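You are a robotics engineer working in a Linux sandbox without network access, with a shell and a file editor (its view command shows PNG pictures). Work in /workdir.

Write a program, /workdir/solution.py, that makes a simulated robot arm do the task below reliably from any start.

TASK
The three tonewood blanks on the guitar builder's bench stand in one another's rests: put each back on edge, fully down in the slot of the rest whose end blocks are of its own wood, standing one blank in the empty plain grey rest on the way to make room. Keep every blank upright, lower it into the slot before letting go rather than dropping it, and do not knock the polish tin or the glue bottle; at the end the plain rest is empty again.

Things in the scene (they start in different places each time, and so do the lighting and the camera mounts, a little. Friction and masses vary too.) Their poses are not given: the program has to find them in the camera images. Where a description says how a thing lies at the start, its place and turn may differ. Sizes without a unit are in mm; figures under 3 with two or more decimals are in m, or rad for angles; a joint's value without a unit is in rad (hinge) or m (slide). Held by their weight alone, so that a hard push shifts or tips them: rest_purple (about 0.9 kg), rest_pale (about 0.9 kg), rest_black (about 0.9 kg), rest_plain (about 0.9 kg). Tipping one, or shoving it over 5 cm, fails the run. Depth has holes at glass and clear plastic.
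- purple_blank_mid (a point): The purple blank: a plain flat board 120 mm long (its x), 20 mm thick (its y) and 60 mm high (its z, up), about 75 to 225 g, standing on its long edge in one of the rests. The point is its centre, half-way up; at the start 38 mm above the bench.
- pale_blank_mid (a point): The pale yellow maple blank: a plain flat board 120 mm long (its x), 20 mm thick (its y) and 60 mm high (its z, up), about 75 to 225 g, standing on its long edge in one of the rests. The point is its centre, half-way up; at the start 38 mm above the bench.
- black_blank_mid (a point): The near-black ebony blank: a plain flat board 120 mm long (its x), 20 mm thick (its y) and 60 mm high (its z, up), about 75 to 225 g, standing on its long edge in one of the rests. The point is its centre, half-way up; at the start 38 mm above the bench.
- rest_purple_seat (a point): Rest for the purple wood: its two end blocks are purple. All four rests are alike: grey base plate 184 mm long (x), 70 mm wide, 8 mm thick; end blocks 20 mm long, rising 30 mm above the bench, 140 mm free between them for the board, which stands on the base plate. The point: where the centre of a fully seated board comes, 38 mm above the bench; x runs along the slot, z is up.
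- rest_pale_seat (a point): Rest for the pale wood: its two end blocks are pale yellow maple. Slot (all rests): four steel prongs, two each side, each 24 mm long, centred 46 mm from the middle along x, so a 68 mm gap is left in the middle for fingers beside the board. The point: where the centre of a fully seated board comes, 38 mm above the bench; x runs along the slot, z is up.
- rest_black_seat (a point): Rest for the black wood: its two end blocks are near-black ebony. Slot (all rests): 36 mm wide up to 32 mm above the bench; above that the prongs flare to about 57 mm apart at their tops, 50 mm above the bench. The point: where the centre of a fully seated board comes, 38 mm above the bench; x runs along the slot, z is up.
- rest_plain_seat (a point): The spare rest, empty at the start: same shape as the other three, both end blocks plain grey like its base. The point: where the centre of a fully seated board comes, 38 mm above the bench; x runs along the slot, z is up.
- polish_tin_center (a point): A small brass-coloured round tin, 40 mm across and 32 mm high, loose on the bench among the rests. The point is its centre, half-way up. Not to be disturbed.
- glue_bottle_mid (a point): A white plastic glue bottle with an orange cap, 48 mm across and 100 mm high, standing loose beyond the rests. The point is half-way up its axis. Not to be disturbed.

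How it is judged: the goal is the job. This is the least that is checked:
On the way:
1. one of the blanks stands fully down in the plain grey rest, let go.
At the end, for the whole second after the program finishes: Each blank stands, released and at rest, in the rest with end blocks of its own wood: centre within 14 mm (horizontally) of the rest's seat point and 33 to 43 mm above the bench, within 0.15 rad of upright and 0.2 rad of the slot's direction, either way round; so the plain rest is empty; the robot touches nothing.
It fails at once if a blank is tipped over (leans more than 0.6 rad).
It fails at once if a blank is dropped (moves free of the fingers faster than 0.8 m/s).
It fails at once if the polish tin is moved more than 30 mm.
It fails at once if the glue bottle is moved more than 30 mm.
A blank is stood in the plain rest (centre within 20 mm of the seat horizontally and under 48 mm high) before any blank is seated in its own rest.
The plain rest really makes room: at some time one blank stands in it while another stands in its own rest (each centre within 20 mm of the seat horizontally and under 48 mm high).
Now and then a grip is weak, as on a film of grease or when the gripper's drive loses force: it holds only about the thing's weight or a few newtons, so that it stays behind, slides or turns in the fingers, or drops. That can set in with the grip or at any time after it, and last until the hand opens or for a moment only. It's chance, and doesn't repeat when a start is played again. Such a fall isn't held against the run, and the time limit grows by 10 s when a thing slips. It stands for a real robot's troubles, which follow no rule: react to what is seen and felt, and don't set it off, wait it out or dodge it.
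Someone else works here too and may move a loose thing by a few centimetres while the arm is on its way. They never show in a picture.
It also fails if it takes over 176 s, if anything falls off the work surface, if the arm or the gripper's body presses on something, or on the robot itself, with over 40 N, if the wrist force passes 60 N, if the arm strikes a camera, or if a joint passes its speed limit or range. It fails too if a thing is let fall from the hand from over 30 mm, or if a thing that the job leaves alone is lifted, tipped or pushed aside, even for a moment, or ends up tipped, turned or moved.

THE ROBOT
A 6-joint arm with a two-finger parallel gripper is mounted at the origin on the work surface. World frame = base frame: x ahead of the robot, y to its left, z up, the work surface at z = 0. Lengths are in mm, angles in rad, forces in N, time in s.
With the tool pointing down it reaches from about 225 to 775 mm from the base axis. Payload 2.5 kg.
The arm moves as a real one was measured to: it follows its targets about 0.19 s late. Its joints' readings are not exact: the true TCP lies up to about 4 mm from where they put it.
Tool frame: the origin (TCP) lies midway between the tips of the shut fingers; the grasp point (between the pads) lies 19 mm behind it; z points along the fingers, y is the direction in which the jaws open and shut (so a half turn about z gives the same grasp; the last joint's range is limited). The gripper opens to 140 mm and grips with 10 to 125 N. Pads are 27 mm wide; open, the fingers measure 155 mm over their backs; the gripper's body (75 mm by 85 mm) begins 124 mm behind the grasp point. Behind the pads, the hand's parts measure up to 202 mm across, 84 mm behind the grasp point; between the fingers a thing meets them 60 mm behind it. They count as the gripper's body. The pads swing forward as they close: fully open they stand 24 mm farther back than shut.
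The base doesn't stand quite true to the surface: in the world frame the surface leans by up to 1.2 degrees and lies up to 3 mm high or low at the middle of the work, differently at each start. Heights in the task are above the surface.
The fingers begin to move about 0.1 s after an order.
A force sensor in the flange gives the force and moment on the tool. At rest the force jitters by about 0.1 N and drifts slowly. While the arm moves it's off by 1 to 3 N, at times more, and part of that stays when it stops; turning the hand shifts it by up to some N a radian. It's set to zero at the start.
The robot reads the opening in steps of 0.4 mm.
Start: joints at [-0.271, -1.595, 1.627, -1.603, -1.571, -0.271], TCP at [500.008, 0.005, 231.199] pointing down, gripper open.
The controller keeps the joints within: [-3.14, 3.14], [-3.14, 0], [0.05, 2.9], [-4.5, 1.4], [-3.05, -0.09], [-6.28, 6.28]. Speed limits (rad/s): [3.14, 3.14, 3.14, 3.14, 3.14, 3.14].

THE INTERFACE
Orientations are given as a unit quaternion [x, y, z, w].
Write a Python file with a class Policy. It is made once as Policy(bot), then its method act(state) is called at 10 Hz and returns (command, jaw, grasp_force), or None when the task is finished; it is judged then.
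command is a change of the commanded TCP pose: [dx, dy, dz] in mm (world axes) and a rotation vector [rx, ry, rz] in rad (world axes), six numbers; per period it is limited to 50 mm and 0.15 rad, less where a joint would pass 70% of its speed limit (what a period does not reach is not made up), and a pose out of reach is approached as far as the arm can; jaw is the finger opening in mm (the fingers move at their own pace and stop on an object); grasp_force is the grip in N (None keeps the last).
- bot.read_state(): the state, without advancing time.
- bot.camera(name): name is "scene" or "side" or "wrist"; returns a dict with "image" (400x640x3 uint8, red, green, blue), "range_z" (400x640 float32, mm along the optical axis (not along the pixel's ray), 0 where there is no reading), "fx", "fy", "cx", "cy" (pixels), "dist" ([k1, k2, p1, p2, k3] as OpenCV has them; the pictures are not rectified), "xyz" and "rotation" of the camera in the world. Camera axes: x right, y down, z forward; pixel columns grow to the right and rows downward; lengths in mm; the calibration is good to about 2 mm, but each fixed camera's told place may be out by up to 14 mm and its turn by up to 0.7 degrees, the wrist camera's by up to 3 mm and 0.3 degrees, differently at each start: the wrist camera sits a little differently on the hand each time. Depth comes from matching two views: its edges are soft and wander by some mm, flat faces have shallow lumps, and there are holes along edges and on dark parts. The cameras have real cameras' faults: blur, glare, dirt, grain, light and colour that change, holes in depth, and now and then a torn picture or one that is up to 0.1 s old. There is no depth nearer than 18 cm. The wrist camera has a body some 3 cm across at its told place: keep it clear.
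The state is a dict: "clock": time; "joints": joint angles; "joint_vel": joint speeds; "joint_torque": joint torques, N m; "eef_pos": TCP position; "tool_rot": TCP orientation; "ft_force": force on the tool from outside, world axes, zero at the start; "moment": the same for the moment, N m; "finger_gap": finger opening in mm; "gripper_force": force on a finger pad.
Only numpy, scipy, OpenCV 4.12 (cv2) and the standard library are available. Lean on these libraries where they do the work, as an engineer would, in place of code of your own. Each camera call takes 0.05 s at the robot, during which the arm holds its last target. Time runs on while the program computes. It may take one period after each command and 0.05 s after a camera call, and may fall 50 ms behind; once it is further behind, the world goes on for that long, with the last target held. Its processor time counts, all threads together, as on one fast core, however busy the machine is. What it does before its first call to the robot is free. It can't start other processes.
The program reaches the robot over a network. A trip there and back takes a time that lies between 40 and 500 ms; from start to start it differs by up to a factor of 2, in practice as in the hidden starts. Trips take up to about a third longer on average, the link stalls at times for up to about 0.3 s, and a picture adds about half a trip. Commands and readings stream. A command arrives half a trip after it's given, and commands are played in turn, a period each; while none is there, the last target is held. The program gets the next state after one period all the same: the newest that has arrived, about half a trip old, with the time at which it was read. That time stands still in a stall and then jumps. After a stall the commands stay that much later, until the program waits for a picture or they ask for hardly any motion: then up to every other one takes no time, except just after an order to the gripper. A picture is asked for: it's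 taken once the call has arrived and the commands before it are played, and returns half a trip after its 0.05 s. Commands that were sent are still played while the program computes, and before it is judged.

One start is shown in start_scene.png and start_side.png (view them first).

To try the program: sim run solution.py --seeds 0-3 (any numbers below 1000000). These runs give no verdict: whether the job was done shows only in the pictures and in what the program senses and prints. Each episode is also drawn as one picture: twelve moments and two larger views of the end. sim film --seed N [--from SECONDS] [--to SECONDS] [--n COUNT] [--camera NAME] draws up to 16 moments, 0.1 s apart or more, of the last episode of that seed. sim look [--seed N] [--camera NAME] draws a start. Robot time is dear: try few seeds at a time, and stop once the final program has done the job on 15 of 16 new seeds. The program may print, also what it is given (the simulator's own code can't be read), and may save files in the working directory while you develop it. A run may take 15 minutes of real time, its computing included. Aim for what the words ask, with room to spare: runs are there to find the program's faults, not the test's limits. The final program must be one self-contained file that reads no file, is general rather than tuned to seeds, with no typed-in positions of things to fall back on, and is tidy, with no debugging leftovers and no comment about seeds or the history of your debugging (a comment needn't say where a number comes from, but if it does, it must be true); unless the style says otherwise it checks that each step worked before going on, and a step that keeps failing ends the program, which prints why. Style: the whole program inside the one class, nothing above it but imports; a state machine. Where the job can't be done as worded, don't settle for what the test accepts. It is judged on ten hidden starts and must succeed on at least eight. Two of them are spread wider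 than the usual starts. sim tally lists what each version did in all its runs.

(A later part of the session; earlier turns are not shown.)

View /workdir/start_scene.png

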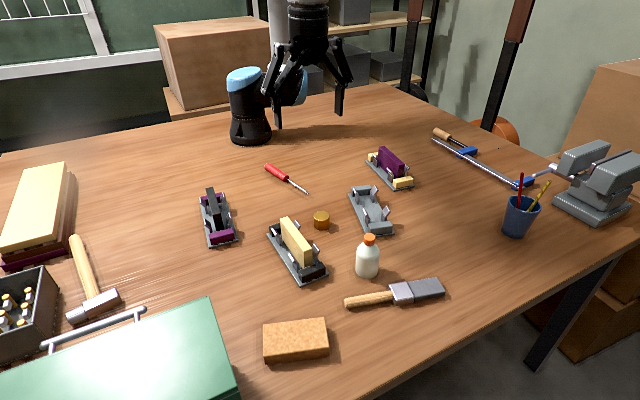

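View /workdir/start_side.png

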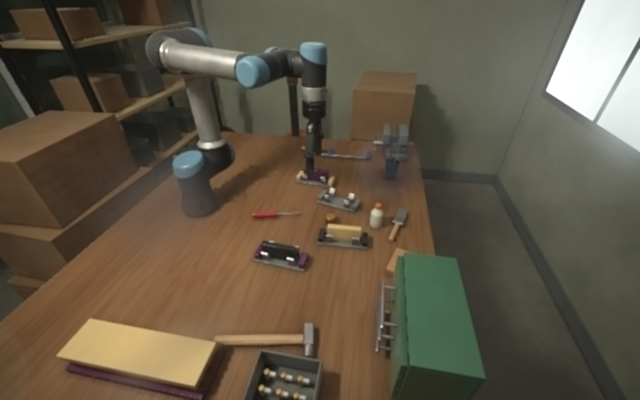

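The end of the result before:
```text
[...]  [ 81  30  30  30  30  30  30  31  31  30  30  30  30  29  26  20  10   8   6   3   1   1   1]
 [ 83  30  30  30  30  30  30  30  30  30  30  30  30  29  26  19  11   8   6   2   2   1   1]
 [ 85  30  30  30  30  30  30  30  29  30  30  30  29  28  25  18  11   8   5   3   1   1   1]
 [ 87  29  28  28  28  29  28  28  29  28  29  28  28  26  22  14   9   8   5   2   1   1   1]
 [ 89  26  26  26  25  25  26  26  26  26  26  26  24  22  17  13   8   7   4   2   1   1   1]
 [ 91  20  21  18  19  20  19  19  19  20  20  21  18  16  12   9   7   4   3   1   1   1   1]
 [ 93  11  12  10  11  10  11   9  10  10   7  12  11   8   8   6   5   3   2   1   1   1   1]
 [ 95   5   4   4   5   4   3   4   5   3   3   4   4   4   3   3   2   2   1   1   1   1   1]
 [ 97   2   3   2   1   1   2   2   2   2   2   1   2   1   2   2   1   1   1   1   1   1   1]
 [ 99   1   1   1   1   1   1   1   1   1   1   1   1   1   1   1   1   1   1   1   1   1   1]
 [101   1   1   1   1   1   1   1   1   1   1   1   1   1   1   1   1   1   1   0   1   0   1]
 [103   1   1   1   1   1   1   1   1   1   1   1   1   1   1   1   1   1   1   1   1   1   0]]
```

```bash
cd /workdir; cat > solution.py <<'E'
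import itertools
from types import SimpleNamespace

import cv2
import numpy as np
from scipy import ndimage, optimize
from scipy.spatial.transform import Rotation


class Policy:
    """Puts each tonewood blank into the rest of its own wood, by way of the plain rest.

    A state machine: each state_* method is a generator that yields one command per period
    and returns the name of the next state. Poses are in the bench frame, which is the world
    frame levelled to the measured surface. A flat pose is (x, y, yaw).
    """

    WOODS = ("purple", "pale", "black")
    DOWN = Rotation.from_quat([1, 0, 0, 0])

    # One quarter of a rest from above: x range, y range, index into BANDS, weight.
    REST_PARTS = (((70, 90), (0, 27), 2, 0.35),  # end blocks
                  ((34, 58), (19, 31), 3, 0.25),  # prongs
                  ((0, 30), (16, 34), 1, 0.20),  # base plate
                  ((0, 92), (38, 46), 0, 0.12),  # bench at the sides
                  ((96, 104), (0, 38), 0, 0.08))  # bench at the ends
    BANDS = ((-8, 4), (4, 15), (22, 36), (31, 56))
    SEATED_TOP = 68

    GRIP_DEPTH = 38  # TCP below the top edge of the held blank
    TRAVEL_Z = 160
    LOOK_Z = 200
    LOOK_BACK = 70  # the camera sees a whole rest with the TCP this far behind its middle
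    CAMERA_TILT = 0.255
    JAW_CLEAR = 56
    GRIP_FORCE = 40
    MAX_TRIES = 4

    def __init__(self, bot):
        self.bot = bot
        self.state = bot.read_state()
        self.lean, self.origin = Rotation.identity(), np.zeros(3)
        self.pos, self.rot = self.tool_pose()
        self.jaw, self.force = 140, self.GRIP_FORCE
        self.rests = []
        self.source = self.target = self.blank = self.held = None
        self.failures = {}
        self.running = self.state_survey()

    def act(self, state):
        self.state = state
        while True:
            try:
                return next(self.running), self.jaw, self.force
            except StopIteration as finished:
                if finished.value == "end":
                    return None
                self.running = getattr(self, "state_" + finished.value)()

    def retry(self, why, next_state):
        """Counts a failed step; gives the state to go on in, or "end" if it keeps failing."""
        self.failures[why] = self.failures.get(why, 0) + 1
        if self.failures[why] >= self.MAX_TRIES:
            print(f"{self.state['clock']:.1f} s: giving up, {why}")
            return "end"
        print(f"{self.state['clock']:.1f} s: {why}, trying again")
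        return next_state

    # ---------------------------------------------------------------- states

    def state_survey(self):
        """Sweeps the wrist camera over the bench, levels the frame and finds the four rests."""
        reach = 450 + (0, 90, -110, 0)[sum(self.failures.values())]
        views = []
        for bearing in (-0.6, 0, 0.6):
            yield from self.move([*(reach * self.heading(bearing)), 370],
                                 self.hand(bearing, -self.CAMERA_TILT))
            views.append(self.bot.camera("wrist"))
        self.level(views)
        clouds = [self.cloud(view) for view in views]
        poses = self.search_rests(clouds, np.array([520, 0]), (340, 660), 4,
                                  np.arange(0, np.pi, np.pi / 36), 4)
        if len(poses) < 4:
            return self.retry("the four rests were not all found", "survey")
        self.rests = [SimpleNamespace(pose=pose, floor=0, wood=None, holds=None) for pose in poses]
        if not self.name_woods(clouds):
            return self.retry("three blanks in three rests were not found", "survey")
        self.failures.clear()
        return "plan"

    def state_plan(self):
        """Chooses the next move: a blank to its own rest if that is free, else to the plain one."""
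        misplaced = [r for r in self.rests if r.holds not in (None, r.wood)]
        if not misplaced:
            print("every blank stands in its own rest")
            return "end"
        self.target = next(r for r in self.rests if r.holds is None)
        choices = [r for r in misplaced if r.holds == self.target.wood] or misplaced
        self.source = min(choices, key=lambda r: np.linalg.norm(r.pose[:2] - self.target.pose[:2]))
        return "locate"

    def state_locate(self):
        self.jaw = self.JAW_CLEAR
        cloud = yield from self.inspect(self.source)
        self.blank = cloud and self.standing_blank(cloud, self.source.pose)
        if not self.blank:
            return self.retry("the blank was not seen in its rest", "locate")
        return "grasp"

    def state_grasp(self):
        x, y, yaw = self.blank.pose
        top = self.blank.top + self.source.floor
        yield from self.move([x, y, top + 25], self.hand(yaw))
        if self.has_moved(self.source):
            return self.retry("the rest moved", "locate")
        yield from self.move([x, y, top - self.GRIP_DEPTH], speed=60)
        self.force = self.GRIP_FORCE
        yield from self.set_jaw(0)
        if not 15 < self.state["finger_gap"] < 25:
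            yield from self.set_jaw(self.JAW_CLEAR)
            return self.retry("the fingers did not close on the blank", "locate")
        self.held_blank(self.snap())
        return "lift"

    def state_lift(self):
        yield from self.move(self.pos + [0, 0, 15], speed=50)
        self.held_blank(self.snap())
        yield from self.rise()
        self.held = self.held_blank(self.snap())
        if self.state["finger_gap"] < 15:
            return self.retry("the blank stayed behind", "locate")
        return "carry"

    def state_carry(self):
        cloud = yield from self.inspect(self.target)
        if self.state["finger_gap"] < 15:
            print("lost")
            return "end"
        if not cloud:
            return self.retry("the free rest was not seen", "carry")
        self.held_blank(cloud)
        return "lower"

    def state_lower(self):
        x, y, yaw = self.target.pose
        seat = self.target.floor + self.SEATED_TOP - self.GRIP_DEPTH
        yield from self.move([x, y, seat + 75], self.hand(yaw))
        if self.has_moved(self.target):
            return self.retry("the rest moved", "carry")
        yield from self.move([x, y, seat + 6], speed=50)
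        yield from self.feel_down(12, 5, 3)
        self.held_blank(self.snap())
        yield from self.set_jaw(self.JAW_CLEAR)
        return "verify"

    def state_verify(self):
        cloud = yield from self.inspect(self.target)
        self.blank = cloud and self.standing_blank(cloud, self.target.pose)
        print("placed", self.to_local(self.blank.pose[None], self.target.pose)[0, :2], self.blank.pose[2] - self.target.pose[2], self.blank.top)
        self.target.holds, self.source.holds = self.source.holds, None
        self.failures.clear()
        return "plan"

    # ---------------------------------------------------------------- motion

    @staticmethod
    def heading(yaw):
        return np.array([np.cos(yaw), np.sin(yaw)])

    @staticmethod
    def nearest_half_turn(yaw, wanted):
        return wanted + (yaw - wanted + np.pi / 2) % np.pi - np.pi / 2

    def hand(self, yaw, pitch=0.0):
        """Tool orientation: pointing down, pitched about the jaw axis, turned to yaw."""
        return Rotation.from_euler("ZY", [yaw, pitch]) * self.DOWN

    def tool_pose(self):
        to_bench = self.lean.inv()
        return (to_bench.apply(self.state["eef_pos"] - self.origin),
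                to_bench * Rotation.from_quat(self.state["tool_rot"]))

    def step(self, shift=(0, 0, 0), turn=(0, 0, 0)):
        """One period's command; keeps track of the commanded pose."""
        self.pos = self.pos + shift
        self.rot = Rotation.from_rotvec(turn) * self.rot
        return self.lean.apply([shift, turn]).ravel()

    def move(self, pos, rot=None, speed=220, settle=True):
        """A straight move with a smooth start and stop, at a mean speed in mm/s."""
        shift = np.asarray(pos) - self.pos
        turn = np.zeros(3) if rot is None else (rot * self.rot.inv()).as_rotvec()
        length = np.linalg.norm(shift)
        seconds = max(length / speed, np.sqrt(length / 200), np.linalg.norm(turn) / 0.7, 0.2)
        phases = np.linspace(0, np.pi, int(np.ceil(10 * seconds)) + 1)
        for share in -np.diff(np.cos(phases)) / 2:
            yield self.step(share * shift, share * turn)
        if settle:
            yield from self.settle()

    def settle(self):
        """Waits for the arm to arrive; if it cannot, takes its pose as the commanded one."""
        for _ in range(25):
            yield self.step()
            pos, rot = self.tool_pose()
            if np.linalg.norm(pos - self.pos) < 0.6 and abs(self.state["joint_vel"]).max() < 0.02:
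                return
        self.pos, self.rot = pos, rot

    def rise(self):
        if self.pos[2] < self.TRAVEL_Z - 1:
            yield from self.move([*self.pos[:2], self.TRAVEL_Z], speed=140, settle=False)

    def feel_down(self, depth, speed, threshold):
        """Goes down by at most depth; stops and returns True when the tool is pushed back."""
        free = self.state["ft_force"][2]
        for _ in range(int(10 * depth / speed)):
            yield self.step([0, 0, -speed / 10])
            if self.state["ft_force"][2] - free > threshold:
                return True
        return False

    def set_jaw(self, opening):
        """Orders an opening and waits until the fingers have reached it or stopped."""
        self.jaw = opening
        start = self.state["clock"]
        since, gap = start, self.state["finger_gap"]
        first = gap
        while self.state["clock"] < start + 3:
            yield self.step()
            if abs(self.state["finger_gap"] - gap) > 0.5:
                since, gap = self.state["clock"], self.state["finger_gap"]
            if abs(gap - opening) < 2 or (gap != first and self.state["clock"] > since + 0.25):
                return

    def inspect(self, rest):
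        """Looks at a rest from above and updates its pose; returns the cloud, or None."""
        yield from self.rise()
        for _ in range(3):
            yaw = rest.pose[2]
            spot = rest.pose[:2] - self.LOOK_BACK * self.heading(yaw)
            yield from self.move([*spot, self.LOOK_Z], self.hand(yaw))
            cloud = self.snap()
            found = self.search_rests([cloud], rest.pose[:2], (195, 195), 3,
                                      yaw + np.linspace(-0.56, 0.56, 15), 1, radius=80)
            if found:
                shift = np.linalg.norm(found[0][:2] - rest.pose[:2])
                rest.pose, rest.floor = found[0], cloud.plane @ [*found[0][:2], 1]
                if shift < 15 and abs(rest.pose[2] - yaw) < 0.15:
                    return cloud
        return None

    # ---------------------------------------------------------------- perception

    @staticmethod
    def fit_bench(points):
        """The bench plane z = a x + b y + c as (a, b, c), by trimmed least squares."""
        points = points[abs(points[:, 2]) < 30]
        design = np.c_[points[:, :2], np.ones(len(points))]
        keep = np.ones(len(points), bool)
        for tolerance in (10, 6, 4, 3, 2, 2, 2):
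            plane = np.linalg.lstsq(design[keep], points[keep, 2], rcond=None)[0]
            residual = points[:, 2] - design @ plane
            keep = abs(residual - np.median(residual)) < tolerance
        return plane

    def cloud(self, view):
        """A picture's points (xyz), the same with heights above the bench (xyh), and colours."""
        rows, cols = np.nonzero(view["range_z"])
        rays = np.c_[(cols - view["cx"]) / view["fx"], (rows - view["cy"]) / view["fy"]]
        if np.any(view["dist"]):
            rays = cv2.undistortPoints(rays[:, None], np.eye(3), view["dist"])[:, 0]
        points = np.c_[rays, np.ones(len(rays))] * view["range_z"][rows, cols, None]
        turn = self.lean.inv() * Rotation.from_quat(view["rotation"])
        xyz = points @ turn.as_matrix().T + self.lean.inv().apply(view["xyz"] - self.origin)
        plane = self.fit_bench(xyz[::37])
        xyh = np.c_[xyz[:, :2], xyz[:, 2] - xyz[:, :2] @ plane[:2] - plane[2]]
        return SimpleNamespace(xyz=xyz, xyh=xyh, rgb=view["image"][rows, cols], plane=plane)

    def snap(self):
        return self.cloud(self.bot.camera("wrist"))

    def level(self, views):
        """Sets the bench frame from the surface seen in the views."""
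        self.lean, self.origin = Rotation.identity(), np.zeros(3)
        a, b, c = self.fit_bench(np.vstack([self.cloud(view).xyz[::37] for view in views]))
        self.lean, self.origin = Rotation.from_rotvec([b, -a, 0]), np.array([0, 0, c])
        self.pos, self.rot = self.tool_pose()

    def to_local(self, points, pose):
        cos, sin = self.heading(pose[2])
        return (points - [*pose[:2], 0]) @ np.array([[cos, -sin, 0], [sin, cos, 0], [0, 0, 1]])

    @staticmethod
    def within(points, x_range, y_range):
        """Which points lie in a rectangle or in one of its mirror images about the axes."""
        x, y = abs(points[..., 0]), abs(points[..., 1])
        return (x >= x_range[0]) & (x <= x_range[1]) & (y >= y_range[0]) & (y <= y_range[1])

    def band_maps(self, clouds, centre, half, cell):
        """Top views, one per height band: +1 where it is met, -1 where not, 0 where unseen."""
        corner = centre - half
        shape = tuple(2 * np.array(half) // cell)
        points = np.vstack([c.xyh for c in clouds])
        index = np.rint((points[:, :2] - corner) / cell).astype(int)
        keep = (index >= 0).all(1) & (index < shape).all(1) & (points[:, 2] < 78)
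        index, heights = np.ravel_multi_index(index[keep].T, shape), points[keep, 2]
        counts = np.maximum(np.bincount(index, minlength=np.prod(shape)), 1)
        votes = [np.bincount(index, 2.0 * ((heights > low) & (heights < high)) - 1, len(counts))
                 for low, high in self.BANDS]
        return corner, [(v / counts).reshape(shape).astype(np.float32) for v in votes]

    def search_rests(self, clouds, centre, half, cell, yaws, count, radius=np.inf):
        """The flat poses of up to count rests near centre, by matching the rest's heights."""
        corner, maps = self.band_maps(clouds, centre, half, cell)
        reach = 112 // cell
        grid = np.mgrid[-reach:reach + 1, -reach:reach + 1, :1][..., 0].transpose(1, 2, 0) * cell
        scores = np.zeros((len(yaws), *maps[0].shape))
        for score, yaw in zip(scores, yaws):
            local = self.to_local(grid, (0, 0, yaw))
            for x_range, y_range, band, weight in self.REST_PARTS:
                mask = self.within(local, x_range, y_range).astype(np.float32)
                score += cv2.filter2D(maps[band], -1, mask * weight / mask.sum(),
                                      borderType=cv2.BORDER_CONSTANT)
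        places = corner + cell * np.indices(maps[0].shape).transpose(1, 2, 0)
        best = np.where(np.linalg.norm(places - centre, axis=2) < radius, scores.max(0), -1)
        poses = []
        while len(poses) < count and best.max() > 0.35:
            i, j = np.unravel_index(best.argmax(), best.shape)
            x, y = places[i, j]
            wanted = np.arctan2(y, x) / 2 if count > 1 else np.mean(yaws)
            yaw = self.nearest_half_turn(yaws[scores[:, i, j].argmax()], wanted)
            poses.append(self.refine_rest(clouds, np.array([x, y, yaw]))[0])
            best[np.linalg.norm(places - (x, y), axis=2) < 68] = -1
        return poses

    def refine_rest(self, clouds, pose):
        """The best-matching flat pose of a rest close to pose, and its score (at most 1)."""
        cell = 2
        corner, maps = self.band_maps(clouds, pose[:2], (130, 130), cell)
        maps = [cv2.GaussianBlur(m, (0, 0), 1.0) for m in maps]
        grid = np.mgrid[-103:104:2, -45:46:2].reshape(2, -1).T
        parts = [(grid[self.within(grid, xs, ys)], maps[band], weight)
                 for xs, ys, band, weight in self.REST_PARTS]
        scale = np.array([1, 1, 0.01])

        def cost(change):
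            x, y, yaw = pose + change * scale
            cos, sin = self.heading(yaw)
            turn, shift = np.array([[cos, sin], [-sin, cos]]), (x, y) - corner
            return -sum(weight * ndimage.map_coordinates(m, (p @ turn + shift).T / cell, order=1).mean()
                        for p, m, weight in parts)

        simplex = np.vstack([np.zeros(3), 3 * np.eye(3)])
        fit = optimize.minimize(cost, simplex[0], method="Nelder-Mead",
                                options={"initial_simplex": simplex, "xatol": 0.1, "fatol": 1e-3})
        return pose + fit.x * scale, -fit.fun

    def has_moved(self, rest):
        pose, score = self.refine_rest([self.snap()], rest.pose)
        print("hover", pose - rest.pose, score)
        return False

    def name_woods(self, clouds):
        """Sets each rest's own wood and the wood it holds; False unless three hold a blank."""
        points, rgb = np.vstack([c.xyh for c in clouds]), np.vstack([c.rgb for c in clouds])
        full, block_colours, blank_colours = [], [], []
        for rest in self.rests:
            local = self.to_local(points, rest.pose)
            slot = self.within(local, (0, 52), (0, 14))
            blank = slot & (abs(local[:, 2] - self.SEATED_TOP) < 5)
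            blocks = self.within(local, (74, 86), (0, 22)) & (abs(local[:, 2] - 30) < 5)
            if blank.sum() > 0.1 * slot.sum() and blocks.any():
                full.append(rest)
                block_colours.append(np.median(rgb[blocks], axis=0))
                blank_colours.append(np.median(rgb[blank], axis=0))
        print(block_colours, blank_colours)
        if len(full) != 3:
            return False
        for rest, wood, holds in zip(full, self.tell_woods(block_colours), self.tell_woods(blank_colours)):
            rest.wood, rest.holds = wood, holds
        return all(rest.wood != rest.holds for rest in full)

    def tell_woods(self, colours):
        """Names three colours, one of each wood, by comparing them with one another."""
        red, green, blue = np.log(np.array(colours) + 8.0).T
        likeness = np.c_[2 * (red + blue - 2 * green), red + green - blue, -red]
        return [self.WOODS[i] for i in optimize.linear_sum_assignment(likeness, maximize=True)[1]]

    def standing_blank(self, cloud, rest_pose):
        """The flat pose and top height of the blank in a rest, or None."""
        local = self.to_local(cloud.xyh, rest_pose)
        points = cloud.xyh[self.within(local, (0, 85), (0, 26)) & (abs(local[:, 2] - 75) < 17)]
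        if len(points) < 300:
            return None
        top = np.median(points[:, 2])
        points = points[abs(points[:, 2] - top) < 4]
        dx, dy, x, y = cv2.fitLine(points[:, :2].astype(np.float32), cv2.DIST_L2, 0, 0.01, 0.01).ravel()
        yaw = self.nearest_half_turn(np.arctan2(dy, dx), rest_pose[2])
        low, high = np.percentile(self.to_local(points, (x, y, yaw)), [1, 99], axis=0)
        middle = Rotation.from_euler("z", yaw).apply((low + high) / 2)
        print("blank size", high - low)
        return SimpleNamespace(pose=np.array([x + middle[0], y + middle[1], yaw]), top=top)

    def held_blank(self, cloud):
        local = (cloud.xyz - self.pos) @ (self.rot * self.DOWN).as_matrix()
        p = local[(local[:, 0] > 18) & (local[:, 0] < 90) & (abs(local[:, 1]) < 18) & (abs(local[:, 2] - 30) < 30)]
        if len(p) > 50:
            p = p[abs(p[:, 2] - np.median(p[:, 2])) < 4]
            print("held", len(p), np.percentile(p, [2, 50, 98], axis=0).T.ravel(), np.polyfit(p[:, 0], p[:, 2], 1))
E
cat > tail.py <<'E'

import pickle, time, os
np.set_printoptions(precision=3, suppress=True, linewidth=200)
Base = Policy
class Policy(Base):
    def __init__(s, bot):
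        s.log=[]; s.pics=[]; s.fn='d/r_%d_%d.pkl'%(time.time()*1000,np.random.default_rng().integers(999)); print(s.fn); s.last=None
        class B:
            def read_state(_): return bot.read_state()
            def camera(_, n):
                c=bot.camera(n); s.pics.append(dict(c,name=s.running.__name__,t=s.state['clock'],pos=s.pos,rot=s.rot.as_quat(),lean=s.lean.as_quat(),origin=s.origin)); return c
        super().__init__(B())
    def refine_rest(s,c,p):
        r=super().refine_rest(c,p); print('   rest',r[0],round(r[1],2)); return r
    def act(s, st):
        r=None
        try: r=super().act(st)
        finally:
            n=s.running.__name__
            s.log.append((n,st['clock'],*s.pos,*s.tool_pose()[0],*st['ft_force'],st['finger_gap'],st['gripper_force'],s.jaw,*st['moment']))
            if n!=s.last: print(round(st['clock'],1),n)
            if r is None: pickle.dump((s.log,s.pics),open(s.fn,'wb'))
            s.last=n
        return r
E
cat solution.py tail.py > dbg.py; time sim run dbg.py --seeds 6-7
```

```text
seed 6: stopped at 6.37 s: the program stopped with an error, or used up its computing time (6.37 s)
  peaks (forces smoothed over 0.04 s; joint_speed as a share of its limit): {'wrist_N': 0.86, 'joint_speed': 0.24}
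  printed:
    Traceback (most recent call last):
      File "/workdir/dbg.py", line 427, in act
        try: r=super().act(st)
               ~~~~~~~~~~~^^^^
      File "/workdir/dbg.py", line 54, in act
        return next(self.running), self.jaw, self.force
               ~~~~^^^^^^^^^^^^^^
    TypeError: 'str' object is not an iterator
    
    During handling of the above exception, another exception occurred:
    
    Traceback (most recent call last):
      File "/workdir/dbg.py", line 429, in act
        n=s.running.__name__
          ^^^^^^^^^^^^^^^^^^
    AttributeError: 'str' object has no attribute '__name__'. Did you mean: '__ne__'?
    d/r_1799188036836_854.pkl
    0.0 state_survey
       rest [468.684 166.24   -0.153] 0.64
       rest [609.499 338.818   0.219] 0.59
       rest [674.007 -37.117  -0.112] 0.57
       rest [ 482.481 -368.969    0.267] 0.52
    [array([213., 192., 146.]), array([110.,  77., 103.]), array([84., 85., 82.])] [array([129.,  90., 121.]), array([75., 77., 76.]), array([243., 230., 175.])]
seed 7: stopped at 6.31 s: the program stopped with an error, or used up its computing time (6.31 s)
  peaks (forces smoothed over 0.04 s; joint_speed as a share of its limit): {'wrist_N': 0.83, 'joint_speed': 0.24}
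  printed:
    Traceback (most recent call last):
      File "/workdir/dbg.py", line 427, in act
        try: r=super().act(st)
               ~~~~~~~~~~~^^^^
      File "/workdir/dbg.py", line 54, in act
        return next(self.running), self.jaw, self.force
               ~~~~^^^^^^^^^^^^^^
    TypeError: 'str' object is not an iterator
    
    During handling of the above exception, another exception occurred:
    
    Traceback (most recent call last):
      File "/workdir/dbg.py", line 429, in act
        n=s.running.__name__
          ^^^^^^^^^^^^^^^^^^
    AttributeError: 'str' object has no attribute '__name__'. Did you mean: '__ne__'?
    d/r_1799188036836_581.pkl
    0.0 state_survey
       rest [498.175 311.271  -0.188] 0.6
       rest [601.854 194.818   0.243] 0.61
       rest [ 518.063 -395.995    0.037] 0.59
       rest [629.095 -66.684  -0.224] 0.58
    [array([55., 60., 62.]), array([176., 175., 136.]), array([ 91.,  71., 100.])] [array([181., 178., 138.]), array([ 95.,  72., 104.]), array([62., 71., 74.])]
seed 6 drawn, picture: /workdir/pics/film_7_6.png
seed 7 drawn, picture: /workdir/pics/film_7_7.png
2 run

real	0m16.273s
user	0m0.047s
sys	0m0.006s
```

```bash
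cd /workdir; rm d/r_*; python3 - <<'E'
s=open('solution.py').read()
s=s.replace('''        misplaced = [r for''','''        yield self.step()
        misplaced = [r for''')
open('solution.py','w').write(s)
E
cat solution.py tail.py > dbg.py; time sim run dbg.py --seeds 5-6
```

```text
seed 5: stopped at 87.31 s: the program stopped with an error, or used up its computing time (87.31 s, 1.88 s of it while the program computed)
  peaks (forces smoothed over 0.04 s; joint_speed as a share of its limit): {'wrist_N': 20.12, 'joint_speed': 0.46}
  printed:
    Traceback (most recent call last):
      File "/workdir/dbg.py", line 433, in act
        if r is None: pickle.dump((s.log,s.pics),open(s.fn,'wb'))
                      ~~~~~~~~~~~^^^^^^^^^^^^^^^^^^^^^^^^^^^^^^^^
    OSError: [Errno 27] File too large
    d/r_1799188057572_849.pkl
    0.0 state_survey
       rest [ 611.61  -289.572   -0.193] 0.56
       rest [ 485.922 -165.941    0.257] 0.57
       rest [600.646   6.016  -0.384] 0.52
       rest [520.203 435.175  -0.223] 0.46
    [array([41., 23., 35.]), array([94., 81., 57.]), array([30., 29., 28.])] [array([22., 21., 20.]), array([48., 27., 41.]), array([99., 86., 61.])]
    6.0 state_plan
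    7.2 state_locate
       rest [ 613.108 -287.55    -0.188] 0.74
    blank size [112.23   17.875   5.224]
    10.4 state_grasp
       rest [ 612.81  -285.545   -0.188] 0.46
    hover [-0.298  2.005  0.   ] 0.4589081406593323
    held 2488 [ 18.836  41.155  57.625 -10.967  -0.976   7.223  34.431  37.15   38.469] [-0.007 37.365]
    14.5 state_lift
    held 2472 [ 18.831  38.124  56.926 -10.473  -1.055   7.45   34.433  36.697  38.026] [-0.004 36.795]
    held 2780 [ 18.933  38.408  57.783 -10.663  -1.93    7.231  20.372  22.461  23.748] [-0.006 22.609]
    16.8 state_carry
       rest [ 487.879 -165.865    0.263] 0.6
    held 2675 [ 19.226  39.366  57.455 -10.802  -2.002   7.321  34.667  36.885  38.259] [-0.001 36.866]
    18.6 state_lower
       rest [ 486.658 -164.322    0.261] 0.36
    hover [-1.221  1.543 -0.003] 0.35751211643218994
    held 2838 [ 18.805  39.074  57.535 -10.947  -1.803   7.291  35.389  38.301  39.599] [-0.007 38.494]
    24.5 state_verify
       rest [ 487.37  -165.664    0.253] 0.76
    blank size [113.079  17.863   5.327]
    placed [-0.08  -3.873] 0.0023639332273394653 67.23079182548558
    26.7 state_plan
    27.1 state_locate
       rest [598.854   7.675  -0.379] 0.77
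    blank size [113.775  18.035   5.202]
    28.8 state_grasp
       rest [598.511   8.757  -0.376] 0.45
    hover [-0.343  1.082  0.003] 0.4526654779911041
    held 3083 [ 18.876  40.722  58.521 -10.94   -1.532   7.528  34.513  37.102  38.44 ] [-0.005 37.206]
    32.9 state_lift
    held 2758 [ 18.992  41.646  58.33  -10.948  -2.094   7.475  34.185  36.711  38.152] [-0.006 36.913]
    held 3050 [ 19.201  40.167  58.879 -10.793  -1.431   7.53   20.172  22.386  23.738] [-0.003 22.446]
    35.0 state_carry
       rest [ 613.626 -287.742   -0.179] 0.59
    held 3249 [ 19.014  40.291  58.428 -10.419  -1.265   7.557  34.746  36.797  38.143] [-0.005 36.951]
    37.2 state_lower
       rest [ 612.723 -286.033   -0.187] 0.35
    hover [-0.904  1.71  -0.008] 0.35238754749298096
    held 3247 [ 19.026  40.853  58.669 -10.939  -1.756   7.45   35.97   38.517  39.914] [-0.006 38.684]
    43.2 state_verify
       rest [ 613.288 -287.308   -0.19 ] 0.77
    blank size [112.614  18.061   5.035]
    placed [ 1.487 -3.41 ] 0.011028157868395921 67.41500522828034
    45.4 state_plan
    45.8 state_locate
       rest [512.418 434.586  -0.229] 0.75
    blank size [112.362  17.463   5.293]
    49.6 state_grasp
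       rest [512.534 435.374  -0.225] 0.45
    hover [0.116 0.788 0.004] 0.4471835494041443
    held 3331 [ 18.916  39.7    58.103 -10.769  -1.598   7.463  34.964  37.246  38.622] [-0.009 37.554]
    53.7 state_lift
    held 3362 [ 18.817  39.67   58.166 -10.867  -1.701   7.427  34.757  36.858  38.195] [-0.008 37.104]
    held 3318 [ 18.796  39.78   58.466 -10.193  -1.235   7.763  20.389  22.501  23.865] [-0.006 22.663]
    56.0 state_carry
       rest [599.492   6.946  -0.372] 0.59
    held 3355 [ 18.943  39.685  58.213 -10.867  -1.699   7.454  34.989  36.996  38.361] [-0.009 37.267]
    58.7 state_lower
       rest [598.573   8.187  -0.377] 0.35
    hover [-0.918  1.241 -0.004] 0.3528614044189453
    held 3390 [ 18.953  39.897  58.619 -10.778  -1.651   7.489  36.356  38.883  40.186] [-0.004 38.971]
    64.7 state_verify
       rest [599.051   7.703  -0.381] 0.75
    blank size [113.223  17.4     5.107]
    placed [ 1.647 -2.263] 0.003705931762860548 67.43538713284654
    66.9 state_plan
    67.3 state_locate
       rest [ 487.556 -165.464    0.258] 0.75
    blank size [113.177  18.22    4.925]
    69.1 state_grasp
       rest [ 486.514 -163.817    0.256] 0.47
    hover [-1.042  1.647 -0.003] 0.46667999029159546
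    held 3019 [ 18.894  40.132  58.516 -10.775  -1.532   7.525  34.786  37.266  38.64 ] [-0.007 37.483]
    73.2 state_lift
    held 2556 [ 18.993  39.293  57.732 -10.659  -1.52    7.688  34.639  36.9    38.252] [-0.001 36.872]
    held 2723 [ 18.647  39.248  58.519 -11.089  -1.074   7.258  20.243  22.497  23.786] [-0.007 22.702]
    75.4 state_carry
       rest [513.331 434.168  -0.222] 0.57
    held 2845 [ 19.053  39.57   58.268 -10.704  -1.703   7.243  34.419  36.854  38.152] [-0.009 37.125]
    79.0 state_lower
       rest [512.468 435.077  -0.228] 0.35
    hover [-0.863  0.909 -0.005] 0.35365357995033264
    held 2752 [ 18.782  38.598  58.532 -10.63   -1.01    7.623  35.704  38.44   39.75 ] [-0.006 38.578]
    84.7 state_verify
       rest [512.814 434.58   -0.225] 0.72
    blank size [113.293  17.686   5.046]
    placed [ 0.418 -1.792] 0.0016846242931018995 67.35779645481422
    86.9 state_plan
    every blank stands in its own rest
seed 6: stopped at 93.45 s: the program stopped with an error, or used up its computing time (93.45 s, 1.99 s of it while the program computed)
  peaks (forces smoothed over 0.04 s; joint_speed as a share of its limit): {'wrist_N': 31.71, 'joint_speed': 0.28}
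  printed:
    Traceback (most recent call last):
      File "/workdir/dbg.py", line 433, in act
        if r is None: pickle.dump((s.log,s.pics),open(s.fn,'wb'))
                      ~~~~~~~~~~~^^^^^^^^^^^^^^^^^^^^^^^^^^^^^^^^
    OSError: [Errno 27] File too large
    d/r_1799188057621_187.pkl
    0.0 state_survey
       rest [468.684 166.24   -0.153] 0.64
       rest [609.499 338.818   0.219] 0.59
       rest [674.007 -37.117  -0.112] 0.57
       rest [ 482.481 -368.969    0.267] 0.52
    [array([213., 192., 146.]), array([110.,  77., 103.]), array([84., 85., 82.])] [array([129.,  90., 121.]), array([75., 77., 76.]), array([243., 230., 175.])]
    6.0 state_plan
    7.3 state_locate
       rest [467.108 165.119  -0.151] 0.77
    blank size [114.219  17.849   4.98 ]
    9.1 state_grasp
       rest [467.276 166.349  -0.152] 0.47
    hover [ 0.168  1.231 -0.002] 0.4709729254245758
    held 3490 [ 18.964  39.805  59.061 -10.662  -1.331   7.827  35.645  38.071  39.447] [-0.005 38.198]
    13.6 state_lift
    held 3492 [ 18.792  39.626  58.898 -10.724  -1.432   7.708  35.471  37.783  39.069] [-0.009 38.086]
    held 3475 [ 18.851  39.848  59.441 -10.215  -1.083   7.881  21.239  23.555  24.855] [-0.006 23.761]
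    15.9 state_carry
       rest [606.127 339.605   0.215] 0.58
    held 3497 [ 18.929  39.743  59.023 -10.376  -1.399   7.815  35.269  37.692  39.056] [-0.008 37.96 ]
    17.8 state_lower
       rest [604.77  340.627   0.202] 0.34
    hover [-1.357  1.022 -0.013] 0.343472957611084
    held 3531 [ 18.948  39.797  59.566 -10.554  -1.219   7.913  36.944  39.711  41.08 ] [-0.01  40.001]
    23.9 state_verify
       rest [605.438 339.567   0.209] 0.77
    blank size [114.052  17.936   5.161]
    placed [ 1.768 -1.293] 0.0048228531291748256 67.8241439255373
    26.2 state_plan
    26.6 state_locate
       rest [ 485.617 -370.46     0.261] 0.76
    blank size [114.512  18.428   5.176]
    30.6 state_grasp
       rest [ 485.37  -368.215    0.261] 0.5
    hover [-0.247  2.245 -0.001] 0.4989445209503174
    held 3542 [ 18.973  39.898  59.486 -10.744  -1.494   7.763  35.734  38.187  39.532] [-0.012 38.601]
    35.0 state_lift
    held 3478 [ 18.858  39.517  59.283 -10.189  -1.076   7.966  35.577  37.826  39.249] [-0.013 38.275]
    held 3499 [ 18.941  39.776  59.442 -10.619  -1.545   7.49   21.566  23.886  25.265] [-0.009 24.187]
    37.3 state_carry
       rest [467.842 165.016  -0.151] 0.6
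    held 3431 [ 18.908  39.599  59.022 -10.337  -1.302   7.641  35.787  37.986  39.288] [-0.008 38.235]
    40.6 state_lower
       rest [467.564 166.436  -0.163] 0.35
    hover [-0.278  1.42  -0.011] 0.3514380156993866
    held 3518 [ 18.905  39.879  59.738 -10.11   -1.025   7.937  37.223  40.111  41.422] [-0.009 40.367]
    47.1 state_verify
       rest [467.512 165.165  -0.158] 0.78
    blank size [114.59   18.078   5.122]
    placed [ 1.034 -1.256] 0.011682915737573352 67.84957390548635
    49.3 state_plan
    49.7 state_locate
       rest [672.471 -34.542  -0.12 ] 0.74
    blank size [113.322  18.549   5.285]
    51.8 state_grasp
       rest [672.55  -32.827  -0.12 ] 0.49
    hover [0.079 1.715 0.   ] 0.49195337295532227
    held 3446 [ 18.941  39.824  58.981 -10.409  -1.392   7.656  35.535  38.124  39.486] [-0.01  38.426]
    56.1 state_lift
    held 3417 [ 18.913  39.58   59.2   -10.787  -1.726   7.213  35.69   37.881  39.222] [-0.007 38.1  ]
    held 3495 [ 18.93   39.988  59.407 -10.943  -1.858   7.22   21.714  23.787  25.116] [-0.006 23.954]
    60.3 state_carry
       rest [ 486.585 -370.462    0.259] 0.59
    held 3443 [ 18.887  39.668  59.086 -10.778  -1.812   7.225  35.511  38.032  39.359] [-0.006 38.2  ]
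    63.1 state_lower
       rest [ 485.373 -368.359    0.26 ] 0.35
    hover [-1.213  2.103  0.001] 0.34609270095825195
    held 3498 [ 18.78   39.81   59.388 -11.503  -2.246   6.87   36.833  39.715  41.07 ] [-0.011 40.07 ]
    69.0 state_verify
       rest [ 485.65  -369.993    0.26 ] 0.77
    blank size [113.82   17.993   4.965]
    placed [ 1.304 -4.145] -0.00021650936780642782 67.6674054461487
    71.2 state_plan
    71.7 state_locate
       rest [605.329 339.555   0.207] 0.77
    blank size [114.043  18.514   5.14 ]
    75.5 state_grasp
       rest [604.601 340.336   0.217] 0.48
    hover [-0.728  0.781  0.01 ] 0.48256775736808777
    held 3471 [ 18.869  39.615  58.839 -10.949  -1.825   7.317  35.255  38.08   39.393] [-0.009 38.35 ]
    79.9 state_lift
    held 3430 [ 18.946  39.196  58.512 -10.893  -1.778   7.36   35.076  37.704  39.046] [-0.012 38.079]
    held 3428 [ 18.848  39.443  58.695 -10.819  -1.721   7.323  21.515  23.68   25.005] [-0.005 23.817]
    82.1 state_carry
       rest [673.214 -34.902  -0.113] 0.6
    held 3356 [ 18.94   39.442  58.514 -10.33   -1.496   7.493  35.509  37.827  39.16 ] [-0.008 38.058]
    84.6 state_lower
       rest [672.561 -32.839  -0.124] 0.35
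    hover [-0.653  2.063 -0.011] 0.34848469495773315
    held 3460 [ 18.86   39.336  59.107 -11.15   -1.766   7.317  36.775  39.761  41.084] [-0.007 39.946]
    90.5 state_verify
       rest [672.799 -34.493  -0.124] 0.77
    blank size [114.192  18.226   5.131]
    placed [ 0.921 -2.813] 0.013048757254789461 67.87662746863069
    92.8 state_plan
    every blank stands in its own rest
seed 5 drawn, picture: /workdir/pics/film_9_5.png
seed 6 drawn, picture: /workdir/pics/film_9_6.png
2 run
rm: cannot remove 'd/r_*': No such file or directory

real	2m36.503s
user	0m0.039s
sys	0m0.015s
```

```bash
cd /workdir; rm d/r_*; python3 - <<'E'
s=open('solution.py').read()
def between(a,b,new):
    global s
    i=s.index(a); j=s.index(b,i) if b else len(s); s=s[:i]+new+s[j:]
between('    def state_grasp','    # ---------------------------------------------------------------- motion','''    def state_grasp(self):
        x, y, yaw = self.blank.pose
        top = self.blank.top + self.source.floor
        yield from self.move([x, y, top + 18], self.hand(yaw))
        if self.has_moved(self.snap(), self.source):
            return self.retry("the rest moved", "locate")
        if (yield from self.move([x, y, top - self.GRIP_DEPTH], speed=50, guard=self.bump_guard())):
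            return self.retry("the fingers met something", "locate")
        yield from self.set_jaw(0)
        if not self.gripping():
            yield from self.set_jaw(self.JAW_CLEAR)
            return self.retry("the fingers did not close on the blank", "locate")
        return "lift"

    def state_lift(self):
        """Lifts a little and checks that the blank came along before it leaves the slot."""
        start = self.pos
        yield from self.move(start + [0, 0, 15], speed=50)
        self.held = self.held_blank(self.snap())
        slip = self.GRIP_DEPTH - self.held.centre[2] - 30 if self.held else 0
        if not self.held or slip > 5:
            yield from self.move(start + [0, 0, min(slip + 1, 15)], speed=25)
            yield from self.set_jaw(self.JAW_CLEAR)
            return self.retry("the blank slipped at the lift", "locate")
        return "carry"

    def state_carry(self):
        cloud = yield from self.inspect(self.target, guard=lambda: not self.gripping())
        if not self.gripping():
            return self.retry("the blank fell from the fingers", "search")
        if not cloud:
            return self.retry("the free rest was not seen", "carry")
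        self.held = self.held_blank(cloud) or self.held
        return "lower"

    def state_lower(self):
        yield from self.move(*self.seat_pose(55))
        cloud = self.snap()
        if not self.gripping():
            return self.retry("the blank fell from the fingers", "search")
        if self.has_moved(cloud, self.target):
            return self.retry("the rest moved", "carry")
        self.held = self.held_blank(cloud) or self.held
        yield from self.move(*self.seat_pose(50), settle=False)
        if (yield from self.move(*self.seat_pose(2), speed=40, guard=self.bump_guard())):
            return self.retry("the blank met something above the seat", "carry")
        print("touch", (yield from self.feel_down(5, 2.5, 2.5)), self.pos - self.seat_pose(0)[0])
        yield from self.set_jaw(self.JAW_CLEAR)
        return "verify"

    def state_verify(self):
        cloud = yield from self.inspect(self.target)
        self.blank = cloud and self.standing_blank(cloud, self.target.pose)
        print("placed", self.to_local(self.blank.pose[None], self.target.pose)[0, :2], self.blank.pose[2] - self.target.pose[2], self.blank.top)
        self.target.holds, self.source.holds = self.source.holds, None
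        self.failures.clear()
        return "plan"

    def state_search(self):
        yield from self.set_jaw(140)
        yield from self.move(self.pos + [-80, 0, 100])
        self.snap()
        self.bot.camera("scene")
        return "end"

''')
s=s.replace('GRIP_FORCE = 40','GRIP_FORCE = 30')
between('    def move(','    def feel_down','''    def move(self, pos, rot=None, speed=220, settle=True, guard=lambda: False):
        """A smooth straight move at a mean speed in mm/s; returns True if the guard stopped it."""
        shift = np.asarray(pos) - self.pos
        turn = np.zeros(3) if rot is None else (rot * self.rot.inv()).as_rotvec()
        length = np.linalg.norm(shift)
        seconds = max(length / speed, np.sqrt(length / 200), np.linalg.norm(turn) / 0.7, 0.2)
        phases = np.linspace(0, np.pi, int(np.ceil(10 * seconds)) + 1)
        for share in -np.diff(np.cos(phases)) / 2:
            yield self.step(share * shift, share * turn)
            if guard():
                return True
        if settle:
            for _ in range(25):
                yield self.step()
                if guard():
                    return True
                if (np.linalg.norm(self.tool_pose()[0] - self.pos) < 0.6
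                        and abs(self.state["joint_vel"]).max() < 0.02):
                    break
            else:
                self.pos, self.rot = self.tool_pose()
        return False

    def bump_guard(self, limit=8):
        free = self.state["ft_force"]
        return lambda: np.linalg.norm(self.state["ft_force"] - free) > limit

    def gripping(self):
        return 15 < self.state["finger_gap"] < 25

    def rise(self, guard=lambda: False):
        if self.pos[2] > self.TRAVEL_Z - 1:
            return False
        return (yield from self.move([*self.pos[:2], self.TRAVEL_Z], speed=140, settle=False, guard=guard))

    def seat_pose(self, clearance):
        """The tool pose that puts the blank, as it lies in the hand, level above the seat."""
        x, y, yaw = self.target.pose
        rot = self.hand(yaw, -self.held.pitch)
        centre = [x, y, self.target.floor + 38 + clearance]
        return centre - (rot * self.DOWN).apply(self.held.centre), rot

''')
s=s.replace('def inspect(self, rest):','def inspect(self, rest, guard=lambda: False):').replace('''        yield from self.rise()
        for _ in range(3):''','''        if (yield from self.rise(guard)):
            return None
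        for _ in range(3):''').replace('''            yield from self.move([*spot, self.LOOK_Z], self.hand(yaw))
''','''            if (yield from self.move([*spot, self.LOOK_Z], self.hand(yaw), guard=guard)):
                return None
''')
between('    def has_moved','    def name_woods','''    def has_moved(self, cloud, rest):
        pose, score = self.refine_rest([cloud], rest.pose)
        change = pose - rest.pose
        return score < 0.2 or np.linalg.norm(change[:2]) > 5 or abs(change[2]) > 0.05

''')
between('    def held_blank',None,'''    def held_blank(self, cloud):
        """Centre and pitch of the held blank relative to the hand (x ahead, z up), or None."""
        local = (cloud.xyz - self.pos) @ (self.rot * self.DOWN).as_matrix()
        points = local[(abs(local - (55, 0, 25)) < (37, 15, 35)).all(1)]
        if len(points) < 200 or not self.gripping():
            return None
        dx, dz, x, z = cv2.fitLine(points[:, ::2].astype(np.float32), cv2.DIST_WELSCH, 0, 0.01, 0.01).ravel()
        pitch = -np.arctan(dz / dx)
        turn = Rotation.from_euler("y", pitch).as_matrix()
        points, top = points @ turn, (x, 0, z) @ turn[:, 2]
        low, high = np.percentile(points[abs(points[:, 2] - top) < 4], [1, 99], axis=0)
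        # An end that has turned upwards is too near the camera to give depth.
        along = np.clip(high[0] - 58, -15, 15) if pitch > -0.08 else 0
        centre = turn @ (along, (low[1] + high[1]) / 2, top - 30)
        print("held", len(points), centre, round(pitch, 3))
        return SimpleNamespace(centre=centre, pitch=pitch)
''')
s=s.replace('        print("blank size", high - low)\n','')
open('solution.py','w').write(s)
t=open('tail.py').read()
t=t.replace("s.pics.append(dict(","s.save(dict(").replace("    def refine_rest","""    def save(s,c):
        s.pics.append(c['name']); c['range_z']=(c['range_z']*10).astype('u2'); pickle.dump(c,open(s.fn[:-4]+'.%02d.pic'%len(s.pics),'wb'))
    def refine_rest""").replace("print('   rest',r[0],round(r[1],2))","print(' rest',r[0],round(r[1],2),end=' ')").replace("print(round(st['clock'],1),n)","print('|',round(st['clock'],1),n[6:],end=' ')")
open('tail.py','w').write(t)
E
cat solution.py tail.py > dbg.py; time sim run dbg.py --seeds 0-3; df -h . | tail -1
```

```text
seed 0: ran (86.61 s, 2.42 s of it while the program computed)
  peaks (forces smoothed over 0.04 s; joint_speed as a share of its limit): {'wrist_N': 7.35, 'joint_speed': 0.28}
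  printed:
    d/r_1799188242622_473.pkl
    | 0.0 survey  rest [618.232 198.372   0.164] 0.61  rest [ 461.235 -348.407   -0.405] 0.6  rest [503.466  23.227  -0.399] 0.57  rest [ 468.591 -197.37    -0.279] 0.57 [array([254., 248., 196.]), array([101., 102.,  94.]), array([157., 109., 142.])] [array([156., 108., 138.]), array([254., 248., 194.]), array([108., 110., 103.])]
    | 6.1 plan | 7.6 locate  rest [ 461.818 -348.725   -0.41 ] 0.77 | 11.3 grasp  rest [ 462.073 -347.122   -0.414] 0.48 | 16.2 lift held 3683 [ 1.175 -1.726  5.916] 0.011
    | 19.0 carry  rest [ 468.282 -199.089   -0.266] 0.61 held 3461 [ 1.455 -1.693  6.006] 0.011
    | 21.8 lower  rest [ 467.811 -197.436   -0.282] 0.36 held 3378 [ 1.066 -1.707  6.131] 0.016
    touch True [0.  0.  0.5]
    | 26.8 verify  rest [ 468.113 -198.609   -0.275] 0.77 placed [ 0.516 -0.924] 0.0072778712880463 67.96865056599337
    | 29.2 plan | 29.7 locate  rest [502.637  23.09   -0.4  ] 0.76 | 31.5 grasp  rest [502.536  24.025  -0.4  ] 0.45 | 36.1 lift held 3827 [ 0.352 -1.83   8.218] 0.011
    | 37.0 carry  rest [ 462.531 -349.187   -0.409] 0.6 held 3775 [ 0.507 -1.534  8.333] 0.013
    | 40.4 lower  rest [ 461.97  -347.732   -0.414] 0.35 held 3786 [ 0.056 -1.736  8.512] 0.017
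    touch True [0.  0.  0.5]
    | 45.3 verify  rest [ 462.548 -348.847   -0.414] 0.78 placed [ 0.547 -0.828] -0.002578841012462363 67.89958813483791
    | 47.5 plan | 48.0 locate  rest [615.735 198.832   0.171] 0.74 | 51.0 grasp  rest [615.14  199.586   0.168] 0.48 | 55.4 lift held 3790 [-0.101 -1.826  8.446] 0.02
    | 56.2 carry  rest [503.205  22.665  -0.398] 0.59 held 3769 [ 0.26  -1.649  8.355] 0.012
    | 59.0 lower  rest [502.605  23.936  -0.404] 0.36 held 3757 [-0.351 -1.692  8.529] 0.017
    touch True [0.  0.  0.5]
    | 64.0 verify  rest [502.812  22.952  -0.399] 0.77 placed [0.422 0.177] -0.002854715208140457 67.99460893079096
    | 66.3 plan | 66.8 locate  rest [ 468.096 -198.619   -0.274] 0.77 | 68.5 grasp  rest [ 467.467 -197.418   -0.274] 0.48 | 73.0 lift held 3861 [ 0.038 -1.807  8.487] 0.016
    | 73.8 carry  rest [616.577 198.91    0.175] 0.6 held 3171 [-0.09  -1.917  8.525] 0.018
    | 77.4 lower  rest [615.21  199.323   0.168] 0.35 held 3579 [-0.268 -1.793  8.581] 0.018
    touch True [0.   0.   0.75]
    | 82.5 verify  rest [616.335 198.865   0.17 ] 0.75 placed [ 1.97  -0.041] 0.012807516014857023 67.97464872605175
    | 84.7 plan every blank stands in its own rest
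seed 1: ran (89.05 s, 2.04 s of it while the program computed)
  peaks (forces smoothed over 0.04 s; joint_speed as a share of its limit): {'wrist_N': 5.87, 'joint_speed': 0.24}
  printed:
    d/r_1799188242494_616.pkl
    | 0.0 survey  rest [606.95  198.965   0.   ] 0.56  rest [552.263 388.276   0.351] 0.55  rest [ 566.058 -380.474   -0.047] 0.6  rest [586.684 -66.422  -0.078] 0.51 [array([25., 24., 23.]), array([43., 27., 41.]), array([102.,  94.,  67.])] [array([99., 89., 64.]), array([24., 25., 25.]), array([50., 31., 46.])]
    | 6.1 plan | 7.3 locate  rest [585.841 -64.97   -0.087] 0.73 | 9.8 grasp  rest [585.645 -63.627  -0.082] 0.47 | 14.3 lift held 3495 [0.791 1.571 8.372] 0.017
    | 15.4 carry  rest [ 567.323 -379.418   -0.049] 0.59 held 3783 [0.836 1.487 8.332] 0.016
    | 19.9 lower  rest [ 566.99 -377.27   -0.06] 0.35 held 3871 [1.305 0.884 8.237] 0.009
    touch True [ 0.    0.   -0.25]
    | 27.0 verify  rest [ 567.247 -378.733   -0.049] 0.76 placed [-0.724 -1.527] 0.004563793278049247 68.01342518331599
    | 29.2 plan | 29.7 locate  rest [603.344 200.35    0.016] 0.73 | 32.9 grasp  rest [602.396 201.307   0.002] 0.45 | 37.2 lift held 3883 [0.442 0.942 8.387] 0.014
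    | 38.0 carry  rest [586.819 -65.007  -0.085] 0.6 held 3833 [0.594 0.919 8.467] 0.012
    | 40.9 lower  rest [585.791 -63.238  -0.093] 0.35 held 3898 [0.904 0.831 8.437] 0.011
    touch True [ 0.  0. -0.]
    | 46.0 verify  rest [586.117 -64.776  -0.086] 0.77 placed [-0.18 -0.72] -2.2306143432404557e-05 67.93046624350025
    | 48.2 plan | 48.6 locate  rest [547.561 388.014   0.341] 0.76 | 51.1 grasp  rest [546.668 388.322   0.348] 0.45 | 55.6 lift held 3360 [0.555 0.986 8.034] 0.013
    | 56.4 carry  rest [603.94  200.066   0.016] 0.57 held 3218 [0.769 1.166 8.284] 0.016
    | 59.0 lower  rest [602.949 201.076   0.   ] 0.35 held 3452 [0.435 1.005 8.332] 0.016
    touch True [0.   0.   0.25]
    | 64.0 verify  rest [603.201 200.258   0.014] 0.74 placed [ 0.536 -0.768] 0.002212855918910031 67.83390667301965
    | 66.2 plan | 66.6 locate  rest [ 567.146 -378.962   -0.053] 0.74 | 69.8 grasp  rest [ 566.696 -377.728   -0.047] 0.47 | 74.1 lift held 3857 [0.505 0.926 8.494] 0.02
    | 74.9 carry  rest [548.076 387.773   0.348] 0.59 held 3351 [0.284 0.866 8.693] 0.022
    | 80.1 lower  rest [546.839 388.742   0.338] 0.35 held 3515 [0.272 0.782 8.555] 0.017
    touch True [0.  0.  0.5]
    | 85.0 verify  rest [547.653 388.15    0.341] 0.74 placed [ 0.147 -0.598] 0.006486152509324661 67.95934567638247
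    | 87.2 plan every blank stands in its own rest
seed 2: ran (89.74 s, 2.33 s of it while the program computed)
  peaks (forces smoothed over 0.04 s; joint_speed as a share of its limit): {'wrist_N': 7.01, 'joint_speed': 0.28}; upsets: ['rest_plain was moved 19 mm at 10.3 s']
  printed:
    d/r_1799188242519_36.pkl
    | 0.0 survey  rest [ 412.75  -235.365   -0.3  ] 0.64  rest [503.261 110.5    -0.349] 0.61  rest [461.507 280.308   0.086] 0.6  rest [468.853 -57.237  -0.374] 0.56 [array([80.5, 81. , 75. ]), array([127.,  91., 110.]), array([228., 208., 147.])] [array([225., 203., 142.]), array([92., 94., 87.]), array([119.,  83., 104.])]
    | 6.0 plan | 7.2 locate  rest [499.876 111.195  -0.346] 0.78 | 9.1 grasp  rest [500.033 113.032  -0.346] 0.48 | 13.6 lift held 3250 [ 0.769 -1.374 -6.74 ] 0.014
    15.3 s: the blank slipped at the lift, trying again
    | 15.3 locate  rest [499.815 111.729  -0.346] 0.79 | 17.4 grasp  rest [499.992 112.801  -0.34 ] 0.5 | 21.6 lift held 3843 [ 0.501 -1.51   7.824] 0.014
    | 22.5 carry  rest [474.644 269.524   0.099] 0.59  rest [475.707 270.151   0.091] 0.6 held 3783 [ 0.54  -1.366  7.81 ] 0.012
    | 26.3 lower  rest [474.652 271.534   0.087] 0.36 held 3784 [ 0.513 -1.376  7.91 ] 0.013
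    touch True [ 0.   0.  -0.5]
    | 31.3 verify  rest [475.056 270.35    0.083] 0.79 placed [ 0.519 -0.913] -0.0006985580621626658 67.60555860080022
    | 33.6 plan | 34.1 locate  rest [467.505 -57.4    -0.375] 0.77 | 36.1 grasp  rest [467.685 -55.505  -0.374] 0.5 | 40.3 lift held 3865 [ 0.699 -1.462  7.733] 0.009
    | 41.1 carry  rest [500.127 111.254  -0.343] 0.6 held 3744 [ 0.649 -1.564  7.767] 0.01
    | 43.7 lower  rest [499.817 112.674  -0.345] 0.36 held 3812 [ 0.378 -1.479  7.917] 0.013
    touch True [ 0.    0.   -0.25]
    | 48.7 verify  rest [500.021 111.692  -0.35 ] 0.77 placed [-0.004 -0.841] 0.005933101703180177 67.79424345830967
    | 50.9 plan | 51.3 locate  rest [ 411.916 -237.352   -0.298] 0.78 | 53.6 grasp  rest [ 412.358 -234.939   -0.298] 0.45 | 57.9 lift held 3746 [-0.131 -1.366  7.956] 0.013
    | 58.8 carry  rest [467.923 -57.809  -0.372] 0.6 held 3756 [-0.124 -1.561  8.093] 0.015
    | 61.5 lower  rest [467.769 -56.023  -0.374] 0.36 held 3784 [-0.253 -1.48   8.183] 0.017
    touch True [ 0.    0.   -0.25]
    | 66.7 verify  rest [467.576 -57.636  -0.378] 0.78 placed [-0.023 -0.839] -0.002160909412717793 67.70939181504987
    | 68.9 plan | 69.3 locate  rest [475.298 270.475   0.087] 0.77 | 71.2 grasp  rest [474.573 271.808   0.089] 0.49 | 75.5 lift held 3785 [ 0.168 -1.475  7.791] 0.014
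    | 76.4 carry  rest [ 412.512 -237.639   -0.298] 0.6 held 3692 [ 0.102 -1.206  7.788] 0.009
    | 80.4 lower  rest [ 412.592 -235.474   -0.299] 0.36 held 3739 [ 0.14  -1.417  7.815] 0.01
    touch True [-0.    0.   -0.75]
    | 85.8 verify  rest [ 412.32  -237.177   -0.301] 0.77 placed [-0.244 -1.946] -0.0019852217896519364 67.66252270156286
    | 88.0 plan every blank stands in its own rest
seed 3: ran (80.33 s, 2.27 s of it while the program computed)
  peaks (forces smoothed over 0.04 s; joint_speed as a share of its limit): {'wrist_N': 6.5, 'joint_speed': 0.3}; upsets: ['rest_plain was moved 25 mm at 12.0 s']
  printed:
    d/r_1799188242470_837.pkl
    | 0.0 survey  rest [448.91  333.246   0.345] 0.63  rest [ 428.978 -253.032   -0.001] 0.63  rest [587.35   56.616   0.052] 0.56  rest [476.538 -83.807  -0.283] 0.55 [array([51., 51., 49.]), array([92., 58., 83.]), array([167., 147., 110.])] [array([163., 144., 104.]), array([58., 57., 57.]), array([94., 64., 86.])]
    | 5.9 plan | 7.1 locate  rest [586.9    57.457   0.05 ] 0.76 | 9.0 grasp  rest [586.791  58.425   0.049] 0.46 | 13.2 lift held 4014 [ 2.452 -0.793  7.786] 0.012
    | 14.0 carry  rest [436.37  354.177   0.359] 0.48  rest [435.181 354.036   0.349] 0.58 held 3961 [ 2.493 -0.933  7.81 ] 0.01
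    | 18.0 lower  rest [434.463 354.194   0.346] 0.36 held 3929 [ 2.669 -0.903  7.939] 0.01
    touch True [ 0.   0.  -0.5]
    | 22.9 verify  rest [434.672 353.825   0.35 ] 0.76 placed [-1.313 -0.155] 0.003793103809769882 67.63789968442073
    | 25.1 plan | 25.5 locate  rest [476.126 -84.768  -0.283] 0.76 | 27.9 grasp  rest [476.331 -83.819  -0.288] 0.46 | 32.0 lift held 3971 [ 1.512 -0.931  7.756] 0.009
    | 32.8 carry  rest [586.917  57.464   0.056] 0.59 held 3927 [ 1.409 -0.975  7.839] 0.011
    | 35.3 lower  rest [586.802  58.385   0.047] 0.35 held 3970 [ 1.517 -0.86   7.954] 0.013
    touch True [ 0.    0.   -0.25]
    | 40.1 verify  rest [586.943  57.226   0.055] 0.77 placed [-1.119 -0.147] 0.009449999275130759 67.80681946525729
    | 42.3 plan | 42.7 locate  rest [ 427.987 -255.078   -0.   ] 0.78 | 44.8 grasp  rest [ 428.993 -254.09    -0.001] 0.49 | 49.0 lift held 3993 [ 1.28  -0.814  8.006] 0.014
    | 49.8 carry  rest [476.448 -85.315  -0.281] 0.59 held 3949 [ 1.377 -1.041  8.036] 0.012
    | 52.3 lower  rest [476.597 -83.805  -0.29 ] 0.36 held 3947 [ 1.344 -0.928  8.157] 0.014
    touch True [ 0.   0.  -0.5]
    | 57.3 verify  rest [476.254 -84.882  -0.284] 0.78 placed [-1.301 -0.741] 0.009050839702259006 67.70781017373967
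    | 59.5 plan | 59.9 locate  rest [434.77  353.89    0.352] 0.78 | 62.2 grasp  rest [434.291 354.429   0.35 ] 0.47 | 66.2 lift held 3927 [ 1.531 -0.94   7.726] 0.011
    | 67.0 carry  rest [ 429.048 -256.107   -0.001] 0.6 held 3928 [ 1.948 -0.799  7.925] 0.011
    | 71.4 lower  rest [ 428.096 -255.064   -0.   ] 0.36 held 3902 [ 1.55  -0.727  7.961] 0.012
    touch True [ 0.   0.  -0.5]
    | 76.3 verify  rest [ 428.075 -255.195    0.001] 0.76 placed [-0.305 -2.048] 0.002867227110901762 67.61670281877778
    | 78.5 plan every blank stands in its own rest
seed 0 drawn, picture: /workdir/pics/film_13_0.png
seed 1 drawn, picture: /workdir/pics/film_13_1.png
seed 2 drawn, picture: /workdir/pics/film_13_2.png
seed 3 drawn, picture: /workdir/pics/film_13_3.png
4 run
/dev/vda        252G  2.3G   79G   3% /

real	2m16.921s
user	0m0.044s
sys	0m0.009s
```

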